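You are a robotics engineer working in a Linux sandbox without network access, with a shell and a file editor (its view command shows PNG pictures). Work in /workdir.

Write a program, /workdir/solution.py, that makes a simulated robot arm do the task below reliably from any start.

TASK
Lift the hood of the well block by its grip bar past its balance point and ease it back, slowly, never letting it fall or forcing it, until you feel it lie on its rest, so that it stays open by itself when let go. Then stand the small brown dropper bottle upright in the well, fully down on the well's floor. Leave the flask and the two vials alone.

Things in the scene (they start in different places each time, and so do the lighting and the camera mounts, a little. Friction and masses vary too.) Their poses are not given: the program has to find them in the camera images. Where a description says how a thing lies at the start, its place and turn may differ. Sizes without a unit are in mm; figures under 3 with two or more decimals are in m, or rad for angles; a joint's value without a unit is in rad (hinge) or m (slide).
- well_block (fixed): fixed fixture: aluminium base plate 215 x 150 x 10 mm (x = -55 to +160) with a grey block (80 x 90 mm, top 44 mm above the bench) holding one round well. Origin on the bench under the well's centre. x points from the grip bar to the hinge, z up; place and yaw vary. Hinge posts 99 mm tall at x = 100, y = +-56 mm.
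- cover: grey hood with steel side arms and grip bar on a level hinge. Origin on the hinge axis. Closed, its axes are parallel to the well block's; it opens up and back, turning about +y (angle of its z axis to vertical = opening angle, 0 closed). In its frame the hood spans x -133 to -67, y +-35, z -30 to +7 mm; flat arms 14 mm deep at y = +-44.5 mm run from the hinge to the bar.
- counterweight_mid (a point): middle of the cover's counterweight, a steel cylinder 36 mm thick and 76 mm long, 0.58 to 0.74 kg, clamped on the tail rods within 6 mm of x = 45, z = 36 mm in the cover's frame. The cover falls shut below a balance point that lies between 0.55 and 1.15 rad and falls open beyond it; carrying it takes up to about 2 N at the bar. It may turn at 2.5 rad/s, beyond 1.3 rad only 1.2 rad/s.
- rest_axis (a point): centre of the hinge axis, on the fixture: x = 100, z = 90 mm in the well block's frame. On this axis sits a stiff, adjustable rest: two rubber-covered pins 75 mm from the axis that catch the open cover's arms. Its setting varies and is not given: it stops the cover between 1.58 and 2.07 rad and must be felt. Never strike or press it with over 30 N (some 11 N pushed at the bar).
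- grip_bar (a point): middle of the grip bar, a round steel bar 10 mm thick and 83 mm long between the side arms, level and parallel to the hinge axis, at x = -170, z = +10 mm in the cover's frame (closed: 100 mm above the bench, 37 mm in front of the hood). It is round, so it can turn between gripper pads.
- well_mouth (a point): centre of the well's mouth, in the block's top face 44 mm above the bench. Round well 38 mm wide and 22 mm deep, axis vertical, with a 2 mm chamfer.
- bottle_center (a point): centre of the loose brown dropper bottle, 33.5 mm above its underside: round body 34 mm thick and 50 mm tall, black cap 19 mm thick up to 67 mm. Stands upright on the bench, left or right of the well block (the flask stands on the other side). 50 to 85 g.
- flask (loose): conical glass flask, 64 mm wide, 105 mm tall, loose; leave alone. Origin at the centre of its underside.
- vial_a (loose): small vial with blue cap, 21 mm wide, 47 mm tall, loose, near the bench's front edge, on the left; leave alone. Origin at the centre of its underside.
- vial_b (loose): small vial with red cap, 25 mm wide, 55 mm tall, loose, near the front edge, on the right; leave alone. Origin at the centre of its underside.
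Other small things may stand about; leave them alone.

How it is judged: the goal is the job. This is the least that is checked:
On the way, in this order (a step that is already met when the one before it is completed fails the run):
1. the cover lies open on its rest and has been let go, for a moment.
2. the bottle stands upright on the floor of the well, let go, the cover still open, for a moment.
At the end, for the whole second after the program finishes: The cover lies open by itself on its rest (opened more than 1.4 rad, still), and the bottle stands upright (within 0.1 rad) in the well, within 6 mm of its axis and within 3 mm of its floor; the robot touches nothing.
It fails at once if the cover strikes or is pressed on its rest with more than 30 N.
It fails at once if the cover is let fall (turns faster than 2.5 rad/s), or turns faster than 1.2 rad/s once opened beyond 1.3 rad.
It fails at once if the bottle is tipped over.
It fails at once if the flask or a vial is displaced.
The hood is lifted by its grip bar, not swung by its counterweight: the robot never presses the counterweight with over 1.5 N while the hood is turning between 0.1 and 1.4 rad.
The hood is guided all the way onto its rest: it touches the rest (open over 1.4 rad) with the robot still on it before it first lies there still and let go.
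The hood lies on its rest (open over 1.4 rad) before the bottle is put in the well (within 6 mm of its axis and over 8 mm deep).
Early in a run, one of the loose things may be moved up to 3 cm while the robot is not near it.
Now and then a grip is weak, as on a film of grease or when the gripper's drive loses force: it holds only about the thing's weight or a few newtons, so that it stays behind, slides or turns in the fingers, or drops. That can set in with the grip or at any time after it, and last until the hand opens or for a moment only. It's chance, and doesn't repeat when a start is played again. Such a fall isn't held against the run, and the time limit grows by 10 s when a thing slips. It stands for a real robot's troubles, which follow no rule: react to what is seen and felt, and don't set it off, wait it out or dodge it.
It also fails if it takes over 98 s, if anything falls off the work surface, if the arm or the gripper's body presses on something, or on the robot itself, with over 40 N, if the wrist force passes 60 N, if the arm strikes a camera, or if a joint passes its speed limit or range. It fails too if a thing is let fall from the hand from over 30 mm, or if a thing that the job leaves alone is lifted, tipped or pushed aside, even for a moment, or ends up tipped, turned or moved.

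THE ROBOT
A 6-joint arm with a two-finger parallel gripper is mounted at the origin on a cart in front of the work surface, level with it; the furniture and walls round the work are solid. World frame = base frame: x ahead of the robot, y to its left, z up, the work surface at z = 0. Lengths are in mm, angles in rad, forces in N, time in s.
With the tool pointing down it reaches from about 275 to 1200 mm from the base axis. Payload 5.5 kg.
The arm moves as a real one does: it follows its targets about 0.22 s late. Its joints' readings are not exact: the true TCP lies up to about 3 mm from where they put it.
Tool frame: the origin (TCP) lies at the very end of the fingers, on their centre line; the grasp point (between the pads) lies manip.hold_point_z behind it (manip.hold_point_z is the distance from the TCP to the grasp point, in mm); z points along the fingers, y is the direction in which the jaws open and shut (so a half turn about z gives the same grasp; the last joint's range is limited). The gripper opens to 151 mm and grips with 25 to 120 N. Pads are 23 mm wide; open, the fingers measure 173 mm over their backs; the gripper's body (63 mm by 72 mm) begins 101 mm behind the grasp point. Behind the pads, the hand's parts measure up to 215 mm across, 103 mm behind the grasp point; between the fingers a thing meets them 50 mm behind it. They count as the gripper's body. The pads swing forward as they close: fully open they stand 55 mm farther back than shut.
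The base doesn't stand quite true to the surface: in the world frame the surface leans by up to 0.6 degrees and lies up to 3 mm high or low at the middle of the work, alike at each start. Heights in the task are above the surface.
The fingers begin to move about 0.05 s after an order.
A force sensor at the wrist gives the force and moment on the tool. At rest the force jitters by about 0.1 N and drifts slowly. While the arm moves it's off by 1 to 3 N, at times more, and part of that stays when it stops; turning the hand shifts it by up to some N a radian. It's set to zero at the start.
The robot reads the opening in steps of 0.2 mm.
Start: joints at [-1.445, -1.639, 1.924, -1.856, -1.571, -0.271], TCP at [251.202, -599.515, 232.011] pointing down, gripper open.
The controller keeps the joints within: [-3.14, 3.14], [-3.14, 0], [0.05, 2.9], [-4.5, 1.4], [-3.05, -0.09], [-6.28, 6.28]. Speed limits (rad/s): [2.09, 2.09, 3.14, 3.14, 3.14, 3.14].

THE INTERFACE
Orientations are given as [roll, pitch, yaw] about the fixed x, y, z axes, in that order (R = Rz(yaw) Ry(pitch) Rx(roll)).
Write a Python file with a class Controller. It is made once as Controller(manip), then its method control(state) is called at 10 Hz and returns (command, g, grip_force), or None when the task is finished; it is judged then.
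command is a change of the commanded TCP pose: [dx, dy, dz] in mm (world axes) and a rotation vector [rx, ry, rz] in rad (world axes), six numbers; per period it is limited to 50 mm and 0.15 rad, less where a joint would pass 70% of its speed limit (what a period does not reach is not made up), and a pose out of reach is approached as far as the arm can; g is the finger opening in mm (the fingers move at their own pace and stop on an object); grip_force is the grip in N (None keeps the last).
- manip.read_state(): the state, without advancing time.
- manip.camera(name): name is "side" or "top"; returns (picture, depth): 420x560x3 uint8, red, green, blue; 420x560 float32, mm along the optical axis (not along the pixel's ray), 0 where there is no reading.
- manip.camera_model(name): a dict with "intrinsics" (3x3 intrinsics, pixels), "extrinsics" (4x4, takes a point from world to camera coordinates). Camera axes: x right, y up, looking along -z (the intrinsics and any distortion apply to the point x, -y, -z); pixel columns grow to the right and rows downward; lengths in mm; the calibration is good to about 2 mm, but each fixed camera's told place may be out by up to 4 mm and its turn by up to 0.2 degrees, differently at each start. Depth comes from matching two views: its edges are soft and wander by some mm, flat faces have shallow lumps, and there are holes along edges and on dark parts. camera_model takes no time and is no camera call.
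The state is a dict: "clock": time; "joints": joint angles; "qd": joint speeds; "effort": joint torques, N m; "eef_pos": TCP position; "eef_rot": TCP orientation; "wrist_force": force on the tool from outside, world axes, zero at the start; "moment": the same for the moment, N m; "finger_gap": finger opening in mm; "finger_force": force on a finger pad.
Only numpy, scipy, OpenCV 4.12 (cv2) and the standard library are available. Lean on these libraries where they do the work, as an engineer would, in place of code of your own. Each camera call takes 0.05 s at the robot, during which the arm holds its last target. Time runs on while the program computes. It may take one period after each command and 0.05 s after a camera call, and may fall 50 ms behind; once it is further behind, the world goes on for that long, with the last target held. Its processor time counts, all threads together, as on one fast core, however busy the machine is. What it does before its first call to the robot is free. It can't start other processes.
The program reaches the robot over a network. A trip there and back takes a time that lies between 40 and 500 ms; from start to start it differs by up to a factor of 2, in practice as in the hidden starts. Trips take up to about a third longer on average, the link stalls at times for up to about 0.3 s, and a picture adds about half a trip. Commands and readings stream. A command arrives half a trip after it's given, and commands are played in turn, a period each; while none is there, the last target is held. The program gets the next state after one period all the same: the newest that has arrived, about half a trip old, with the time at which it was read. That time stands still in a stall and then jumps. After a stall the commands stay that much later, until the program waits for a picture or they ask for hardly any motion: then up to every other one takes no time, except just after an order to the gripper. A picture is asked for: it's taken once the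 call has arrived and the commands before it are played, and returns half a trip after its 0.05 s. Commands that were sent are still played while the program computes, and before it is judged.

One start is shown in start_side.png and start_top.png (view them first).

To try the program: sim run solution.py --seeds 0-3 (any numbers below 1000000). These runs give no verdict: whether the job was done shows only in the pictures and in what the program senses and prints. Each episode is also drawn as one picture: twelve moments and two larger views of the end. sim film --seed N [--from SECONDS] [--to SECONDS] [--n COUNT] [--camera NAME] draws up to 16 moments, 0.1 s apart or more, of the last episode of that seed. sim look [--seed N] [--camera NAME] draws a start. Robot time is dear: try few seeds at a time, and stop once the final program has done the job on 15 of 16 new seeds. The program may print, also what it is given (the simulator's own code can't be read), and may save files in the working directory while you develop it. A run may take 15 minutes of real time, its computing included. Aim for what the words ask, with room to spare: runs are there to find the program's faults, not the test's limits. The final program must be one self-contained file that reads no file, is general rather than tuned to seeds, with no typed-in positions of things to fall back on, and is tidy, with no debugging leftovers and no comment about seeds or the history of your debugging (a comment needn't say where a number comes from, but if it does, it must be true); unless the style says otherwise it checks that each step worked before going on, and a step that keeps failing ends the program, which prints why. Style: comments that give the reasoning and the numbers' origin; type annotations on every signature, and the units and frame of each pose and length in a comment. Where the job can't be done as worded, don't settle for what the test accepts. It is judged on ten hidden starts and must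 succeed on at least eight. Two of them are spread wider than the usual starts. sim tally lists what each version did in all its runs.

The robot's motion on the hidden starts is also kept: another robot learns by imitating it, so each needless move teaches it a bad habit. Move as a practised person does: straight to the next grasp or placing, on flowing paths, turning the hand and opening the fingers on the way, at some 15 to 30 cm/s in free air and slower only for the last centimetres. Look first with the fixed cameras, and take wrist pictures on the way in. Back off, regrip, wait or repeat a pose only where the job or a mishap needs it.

```bash
cd /workdir; ls -la; sim --help; nproc; python3 -V
```

View /workdir/start_side.png

View /workdir/start_top.png

```text
total 712
drwxr-xr-x  3 agent agent   4096 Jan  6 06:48 .
drwxr-xr-x 23 root  root    4096 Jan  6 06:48 ..
drwxr-xr-x  2 agent agent   4096 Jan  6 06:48 pics
-rw-r--r--  1 agent agent 376010 Jan  1  1970 start_side.png
-rw-r--r--  1 agent agent 336879 Jan  1  1970 start_top.png
usage: sim [-h] {run,look,film,tally} ...

positional arguments:
  {run,look,film,tally}

options:
  -h, --help            show this help message and exit
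4
Python 3.13.15
```

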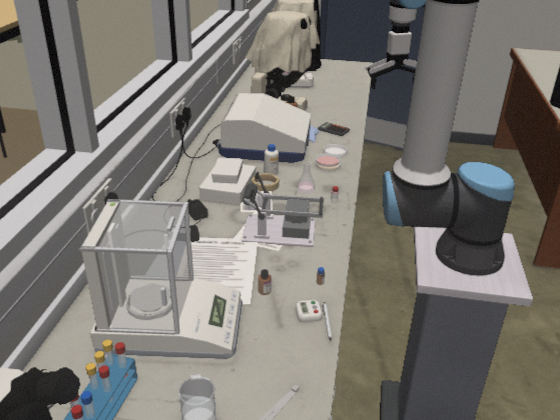

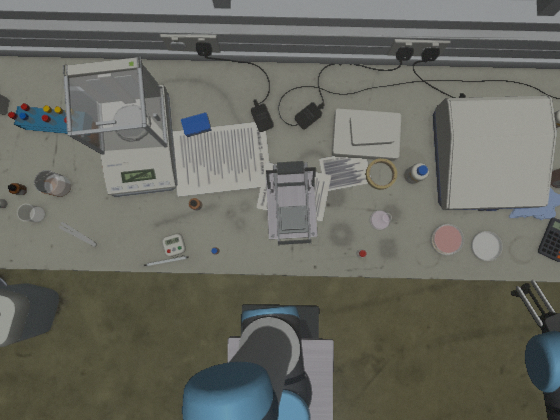

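```bash
cd /workdir; sim run --help; sim look --help; sim film --help; sim tally; ls pics
cat > probe.py <<'E'
import numpy as np, pickle, time, os
class Controller:
    def __init__(s, manip):
        s.m=manip
        print([a for a in dir(manip) if not a.startswith('_')], manip.hold_point_z)
        d={}
        st=manip.read_state(); print(st)
        for n in ('side','top'):
            d[n]=[manip.camera(n) for _ in range(2)]; d[n+'_m']=manip.camera_model(n); print(d[n+'_m'])
            print(manip.read_state()['clock'])
        d['st']=st
        os.makedirs('data',exist_ok=True)
        k=len(os.listdir('data'))
        pickle.dump(d,open(f'data/p{time.time_ns()}.pkl','wb'))
    def control(s,st):
        return None
E
sim run probe.py --seeds 0-0; ls data pics
```

```text
usage: sim run [-h] [--seeds SEEDS] [--film] program

positional arguments:
  program

options:
  -h, --help     show this help message and exit
  --seeds SEEDS
  --film
usage: sim look [-h] [--seed SEED] [--camera CAMERA]

options:
  -h, --help       show this help message and exit
  --seed SEED
  --camera CAMERA
usage: sim film [-h] [--seed SEED] [--from START] [--to STOP] [--n N]
                [--camera CAMERA]

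options:
  -h, --help       show this help message and exit
  --seed SEED
  --from START
  --to STOP
  --n N
  --camera CAMERA
no runs yet
seed 0: ran (2.19 s)
  peaks (forces smoothed over 0.04 s; joint_speed as a share of its limit): {'wrist_N': 0.03, 'joint_speed': 0.0}
  printed:
    ['Unreachable', 'camera', 'camera_model', 'hold_point_z', 'read_state'] 18.0
    {'clock': 0.0, 'joints': array([-1.44500711, -1.6387038 ,  1.92421362, -1.85629729, -1.570801  ,
           -0.27101882]), 'qd': array([ 0.00050668, -0.00022213, -0.00068913, -0.00064298, -0.00066102,
           -0.00013721]), 'effort': array([ 1.91696713e-01, -4.01248718e+01, -4.71989196e+01, -4.53899268e+00,
           -2.93017136e-03,  2.93601440e-03]), 'eef_pos': array([ 251.1958069 , -599.50832371,  232.00382909]), 'eef_rot': array([ 3.14159052e+00,  9.78645355e-06, -1.17398829e+00]), 'wrist_force': array([0., 0., 0.]), 'moment': array([-6.73817462e-05, -9.48082696e-04,  5.73505083e-04]), 'finger_force': 0.0, 'finger_gap': 150.72}
    {'intrinsics': array([[570.03425302,   0.        , 278.044526  ],
           [  0.        , 570.03425302, 212.72877498],
           [  0.        ,   0.        ,   1.        ]]), 'extrinsics': array([[-9.88807930e-01, -1.48874051e-01, -9.76698274e-03,
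             5.24565373e+02],
           [ 6.85415974e-02, -5.11443511e-01,  8.56579001e-01,
            -1.22536651e+02],
           [-1.32517646e-01,  8.46322664e-01,  5.15923465e-01,
            -1.65060036e+03],
           [ 0.00000000e+00,  0.00000000e+00,  0.00000000e+00,
             1.00000000e+00]])}
    0.375
    {'intrinsics': array([[460.60710609,   0.        , 279.27667216],
           [  0.        , 460.60710609, 204.64461809],
           [  0.        ,   0.        ,   1.        ]]), 'extrinsics': array([[ 4.09509169e-03, -9.99983609e-01,  4.00152601e-03,
             2.42404675e+01],
           [ 9.94949202e-01,  4.47575409e-03,  1.00279873e-01,
            -5.55831242e+02],
           [-1.00296139e-01,  3.57065983e-03,  9.94951222e-01,
            -1.35732987e+03],
           [ 0.00000000e+00,  0.00000000e+00,  0.00000000e+00,
             1.00000000e+00]])}
    0.825
1 run
data:
p1799218143166608566.pkl

pics:
```

```bash
cd /workdir; sed -i 's/print(\[a.*//; s/; print(st)//; s/; print(d\[n+._m.\])//' probe.py; for s in 1 2 3 4 5 6 7 8 9 10 11; do sim run probe.py --seeds $s-$s | tr '\n' ' '; echo; done; ls data; i=0; for f in $(ls data/p*.pkl); do mv $f data/s$i.pkl; i=$((i+1)); done; sim look --seed 0; sim look --seed 0 --camera foo; ls pics; python3 -c "import matplotlib, scipy; print(scipy.__version__)"; pip list 2>/dev/null
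```

```text
seed 1: ran (2.09 s)   peaks (forces smoothed over 0.04 s; joint_speed as a share of its limit): {'wrist_N': 0.03, 'joint_speed': 0.0}   printed:     0.35     0.7417 1 run 
seed 2: ran (1.97 s)   peaks (forces smoothed over 0.04 s; joint_speed as a share of its limit): {'wrist_N': 0.03, 'joint_speed': 0.0}   printed:     0.3583     0.65 1 run 
seed 3: ran (2.13 s)   peaks (forces smoothed over 0.04 s; joint_speed as a share of its limit): {'wrist_N': 0.03, 'joint_speed': 0.0}   printed:     0.3667     0.7833 1 run 
seed 4: ran (1.96 s)   peaks (forces smoothed over 0.04 s; joint_speed as a share of its limit): {'wrist_N': 0.03, 'joint_speed': 0.0}   printed:     0.2833     0.6167 1 run 
seed 5: ran (2.09 s)   peaks (forces smoothed over 0.04 s; joint_speed as a share of its limit): {'wrist_N': 0.03, 'joint_speed': 0.0}   printed:     0.4667     0.7583 1 run 
seed 6: ran (1.89 s)   peaks (forces smoothed over 0.04 s; joint_speed as a share of its limit): {'wrist_N': 0.03, 'joint_speed': 0.0}   printed:     0.275     0.5583 1 run 
seed 7: ran (1.94 s)   peaks (forces smoothed over 0.04 s; joint_speed as a share of its limit): {'wrist_N': 0.03, 'joint_speed': 0.0}   printed:     0.2833     0.6083 1 run 
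seed 8: ran (2.02 s)   peaks (forces smoothed over 0.04 s; joint_speed as a share of its limit): {'wrist_N': 0.03, 'joint_speed': 0.0}   printed:     0.3333     0.675 1 run 
seed 9: ran (1.93 s)   peaks (forces smoothed over 0.04 s; joint_speed as a share of its limit): {'wrist_N': 0.03, 'joint_speed': 0.0}   printed:     0.2833     0.6 1 run 
seed 10: ran (1.95 s)   peaks (forces smoothed over 0.04 s; joint_speed as a share of its limit): {'wrist_N': 0.03, 'joint_speed': 0.0}   printed:     0.2917     0.6167 1 run 
seed 11: ran (2.02 s)   peaks (forces smoothed over 0.04 s; joint_speed as a share of its limit): {'wrist_N': 0.03, 'joint_speed': 0.0}   printed:     0.3167     0.6667 1 run 
p1799218143166608566.pkl
p1799218156419297715.pkl
p1799218160844726191.pkl
p1799218165531370269.pkl
p1799218170378073395.pkl
p1799218175493805086.pkl
p1799218180379351346.pkl
p1799218185634494753.pkl
p1799218190848785079.pkl
p1799218195721444152.pkl
p1799218200236909262.pkl
p1799218205245462287.pkl
picture: /workdir/pics/look_1.png
look_1.png
refused: cameras: side, top
Traceback (most recent call last):
  File "<string>", line 1, in <module>
    import matplotlib, scipy; print(scipy.__version__)
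    ^^^^^^^^^^^^^^^^^^^^^^^^
ModuleNotFoundError: No module named 'matplotlib'
```

```bash
cd /workdir; cat > util.py <<'E'
import numpy as np, pickle, cv2
def load(i): return pickle.load(open(f'data/s{i}.pkl','rb'))
def cloud(dep,m):
    K=m['intrinsics'];T=np.linalg.inv(m['extrinsics'])
    v,u=np.mgrid[:dep.shape[0],:dep.shape[1]]
    x=(u-K[0,2])/K[0,0]*dep;y=(v-K[1,2])/K[1,1]*dep
    return np.stack([x,-y,-dep],-1)@T[:3,:3].T+T[:3,3]
def proj(P,m):
    c=np.asarray(P,float)@m['extrinsics'][:3,:3].T+m['extrinsics'][:3,3];K=m['intrinsics']
    return np.stack([K[0,0]*c[...,0]/-c[...,2]+K[0,2],K[1,1]*-c[...,1]/-c[...,2]+K[1,2]],-1)
E
python3 -c "
from util import *
rows=[]
for n,(y0,y1,x0,x1) in (('top',(130,290,160,420)),('side',(140,310,200,380))):
    ims=[]
    for i in range(12):
        d=load(i);im=d[n][0][0][y0:y1,x0:x1,::-1]
        ims.append(cv2.resize(im,None,fx=2,fy=2,interpolation=cv2.INTER_CUBIC))
    k=3 if n=='top' else 4
    cv2.imwrite(f'pics/all_{n}.png',np.vstack([np.hstack(ims[j:j+k]) for j in range(0,12,k)]))
d=load(0);o=[]
for n,(y0,y1,x0,x1) in (('top',(140,280,180,390)),('side',(160,300,190,400))):
    im,dep=d[n][0];P=cloud(dep,d[n+'_m']);z=P[...,2]
    c=cv2.applyColorMap(np.clip((z+10)/160*255,0,255).astype('u1'),cv2.COLORMAP_TURBO);c[dep==0]=0
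    o.append(np.hstack([cv2.resize(a[y0:y1,x0:x1],None,fx=4,fy=4,interpolation=cv2.INTER_NEAREST) for a in (im[...,::-1],c)]))
    print(np.linalg.inv(d[n+'_m']['extrinsics'])[:3,3], np.abs(d[n][0][1]-d[n][1][1])[y0:y1,x0:x1].mean(), np.median(np.abs(d[n][0][1]-d[n][1][1])[y0:y1,x0:x1]))
cv2.imwrite('pics/d.png',np.vstack(o))
"
```

View /workdir/pics/all_top.png

View /workdir/pics/all_side.png

View /workdir/pics/d.png

```text
[ 416.78963839   31.5743974  1406.11870437] 61.00861 3.246582
[ 308.3595841  1412.36409112  961.66919899] 119.53725 5.864929
```

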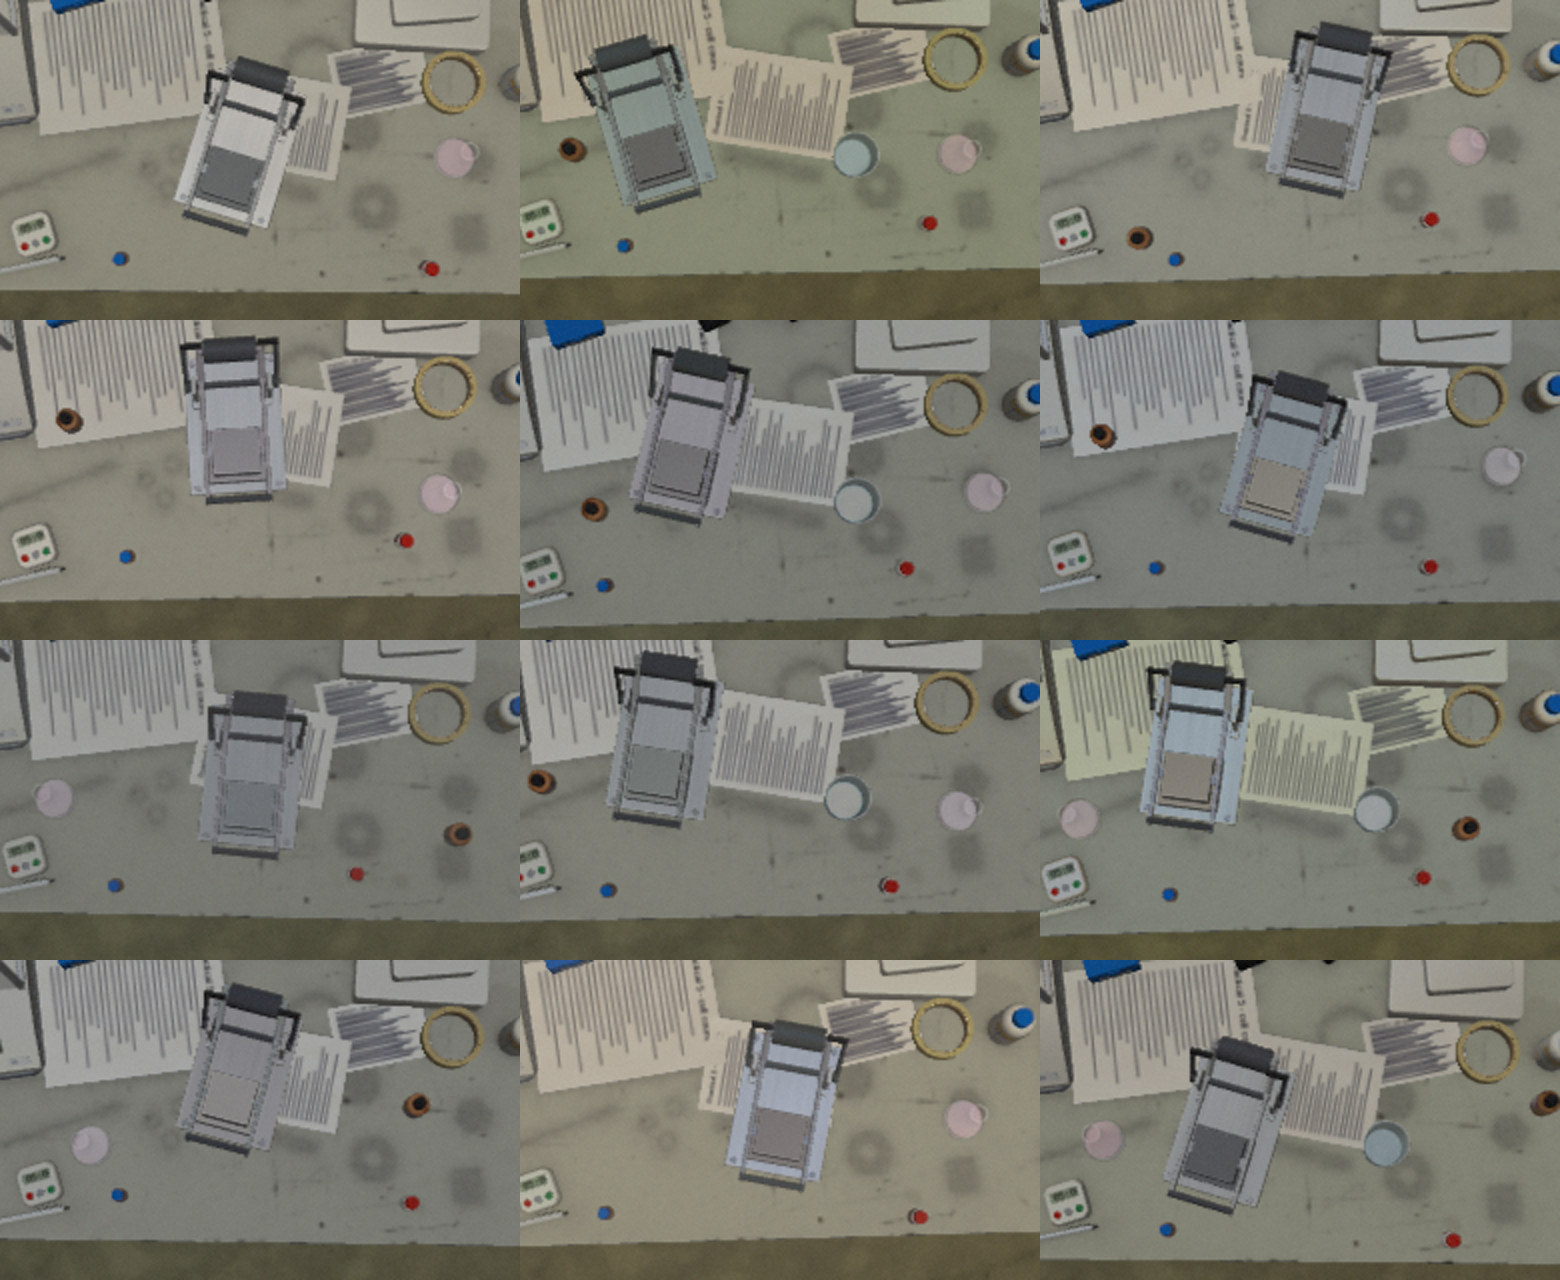

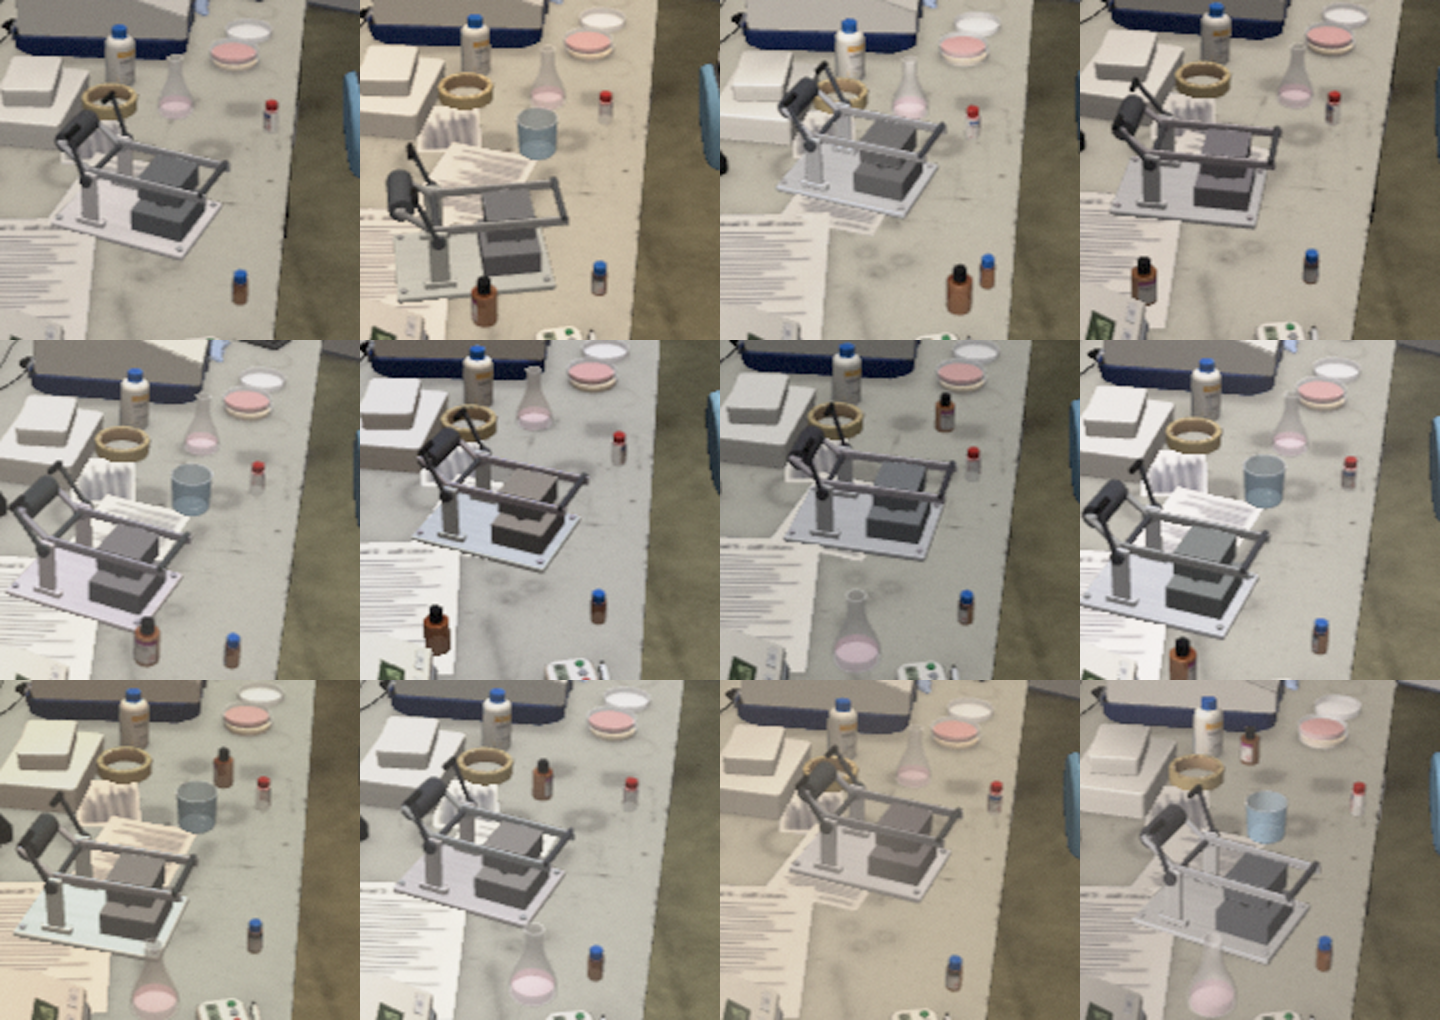

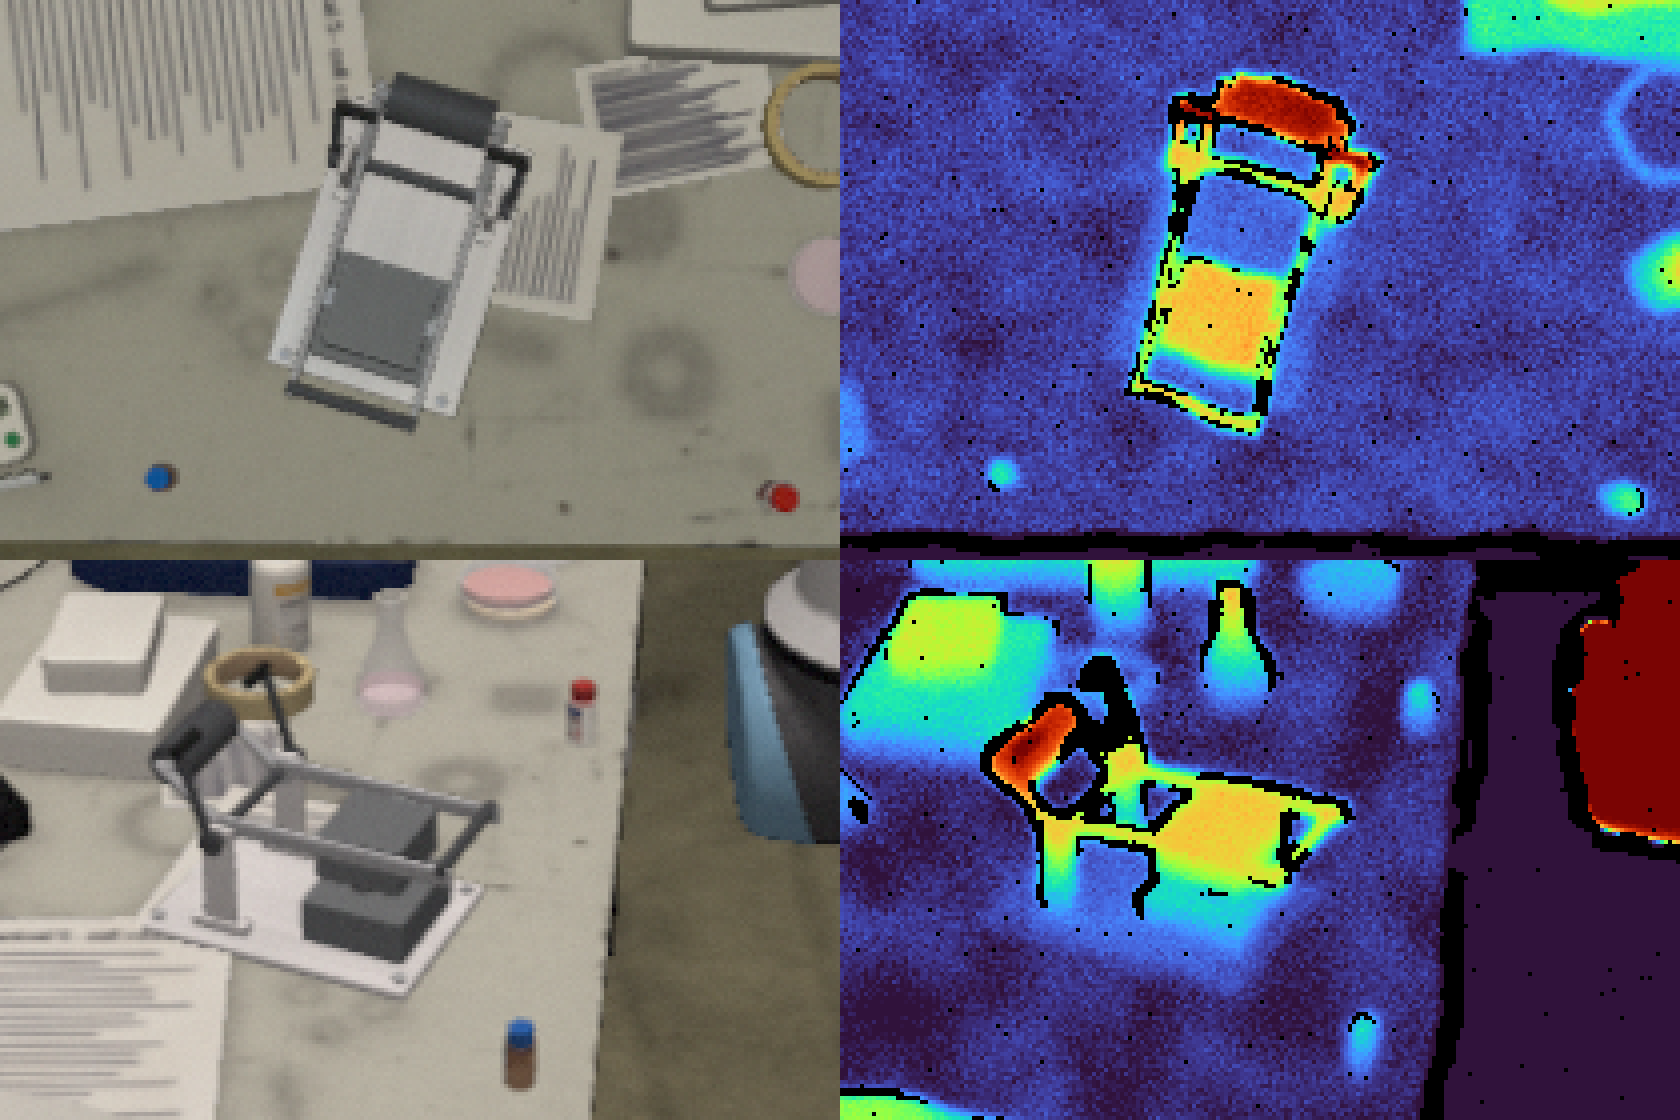

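```bash
cd /workdir; cat > per.py <<'E'
from util import *
from scipy import ndimage, optimize
import time
def plane(P,ok):
    Q=P[ok&(P[...,0]>380)&(P[...,0]<800)&(abs(P[...,1])<450)&(abs(P[...,2])<20)]
    keep=np.ones(len(Q),bool);A=np.c_[Q[:,:2],np.ones(len(Q))]
    for t in (10,7,6,6):
        c=np.linalg.lstsq(A[keep],Q[keep,2],rcond=None)[0];keep=abs(A@c-Q[:,2])<t
    return c
if __name__=='__main__':
  for i in range(12):
    d=load(i);s=''
    for n in('top','side'):
        im,dep=d[n][0];P=cloud(dep,d[n+'_m']);c=plane(P,dep>0)
        s+=f"{n} {np.degrees(c[:2]).round(2)} {c@[550,0,1]:.1f} cam {np.linalg.inv(d[n+'_m']['extrinsics'])[:3,3].round()} "
    print(s)
  def fk(q):
    a=[0,-612.7,-571.55,0,0,0];dd=[180.7,0,0,174.15,119.85,116.55];al=[np.pi/2,0,0,np.pi/2,-np.pi/2,0]
    T=np.diag([-1.,-1,1,1])
    for k in range(6):
        c,s=np.cos(q[k]),np.sin(q[k]);ca,sa=np.cos(al[k]),np.sin(al[k])
        T=T@np.array([[c,-s*ca,s*sa,a[k]*c],[s,c*ca,-c*sa,a[k]*s],[0,sa,ca,dd[k]],[0,0,0,1]]);print(T[:3,3])
    return T
  print(fk(d['st']['joints']),d['st']['eef_pos'])
E
python3 per.py; python3 -c "
from util import *
d=load(0)
a=cv2.resize(d['side'][0][0][0:110,340:470,::-1],None,fx=6,fy=6,interpolation=cv2.INTER_CUBIC)
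b=cv2.resize(d['top'][0][0][160:270,240:350,::-1],None,fx=6,fy=6,interpolation=cv2.INTER_CUBIC)
cv2.imwrite('pics/d.png',np.hstack([a,b]))"
```

View /workdir/pics/d.png

```text
top [-0.04 -0.04] -0.2 cam [ 417.   32. 1406.] side [-0.16 -0.16] -4.3 cam [ 308. 1412.  962.] 
top [-0.1   0.08] -9.2 cam [ 419.   20. 1403.] side [ 0.35 -0.  ] -0.5 cam [ 326. 1418.  985.] 
top [0.18 0.01] -2.4 cam [ 404.   14. 1430.] side [0.17 0.03] -10.5 cam [ 330. 1411.  979.] 
top [ 0.06 -0.23] 1.1 cam [ 419.   13. 1425.] side [ 0.14 -0.52] 3.9 cam [ 308. 1408.  976.] 
top [ 0.   -0.01] -0.9 cam [ 420.   20. 1401.] side [ 0.39 -0.16] -4.0 cam [ 316. 1420.  986.] 
top [-0.09 -0.07] -5.5 cam [ 393.   20. 1432.] side [-0.03 -0.23] -1.2 cam [ 339. 1408.  968.] 
top [ 0.12 -0.16] -4.4 cam [4.020e+02 1.000e+00 1.427e+03] side [ 0.23 -0.23] 1.3 cam [ 312. 1405.  985.] 
top [ 0.12 -0.09] -5.6 cam [ 420.   31. 1398.] side [ 0.74 -0.15] -2.8 cam [ 310. 1392.  954.] 
top [ 0.02 -0.14] 1.7 cam [ 394.   27. 1421.] side [ 0.64 -0.19] 4.6 cam [ 337. 1423.  976.] 
top [ 0.12 -0.04] 0.0 cam [ 389.   14. 1429.] side [ 0.04 -0.16] -7.0 cam [ 326. 1392.  970.] 
top [-0.    0.08] -6.2 cam [ 407.   17. 1433.] side [ 0.03 -0.13] -1.5 cam [ 323. 1431.  960.] 
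top [-0.18 -0.15] -2.4 cam [ 397.   18. 1400.] side [-0.   -0.21] 1.6 cam [ 313. 1410.  965.] 
[  0.    0.  180.7]
[ -5.21630707  41.24329829 791.98804216]
[  63.59717197 -502.83794589  631.02311639]
[ 236.37078519 -480.98614795  631.02311639]
[ 251.40918876 -599.88891874  631.02715153]
[ 251.40994994 -599.89277777  514.4771516 ]
[[-9.22303603e-01 -3.86466122e-01  6.53088268e-06  2.51409950e+02]
 [-3.86466122e-01  9.22303603e-01 -3.31104748e-05 -5.99892778e+02]
 [ 6.77262016e-06 -3.30618751e-05 -9.99999999e-01  5.14477152e+02]
 [ 0.00000000e+00  0.00000000e+00  0.00000000e+00  1.00000000e+00]] [ 251.21303362 -599.52602992  232.01936129]
```

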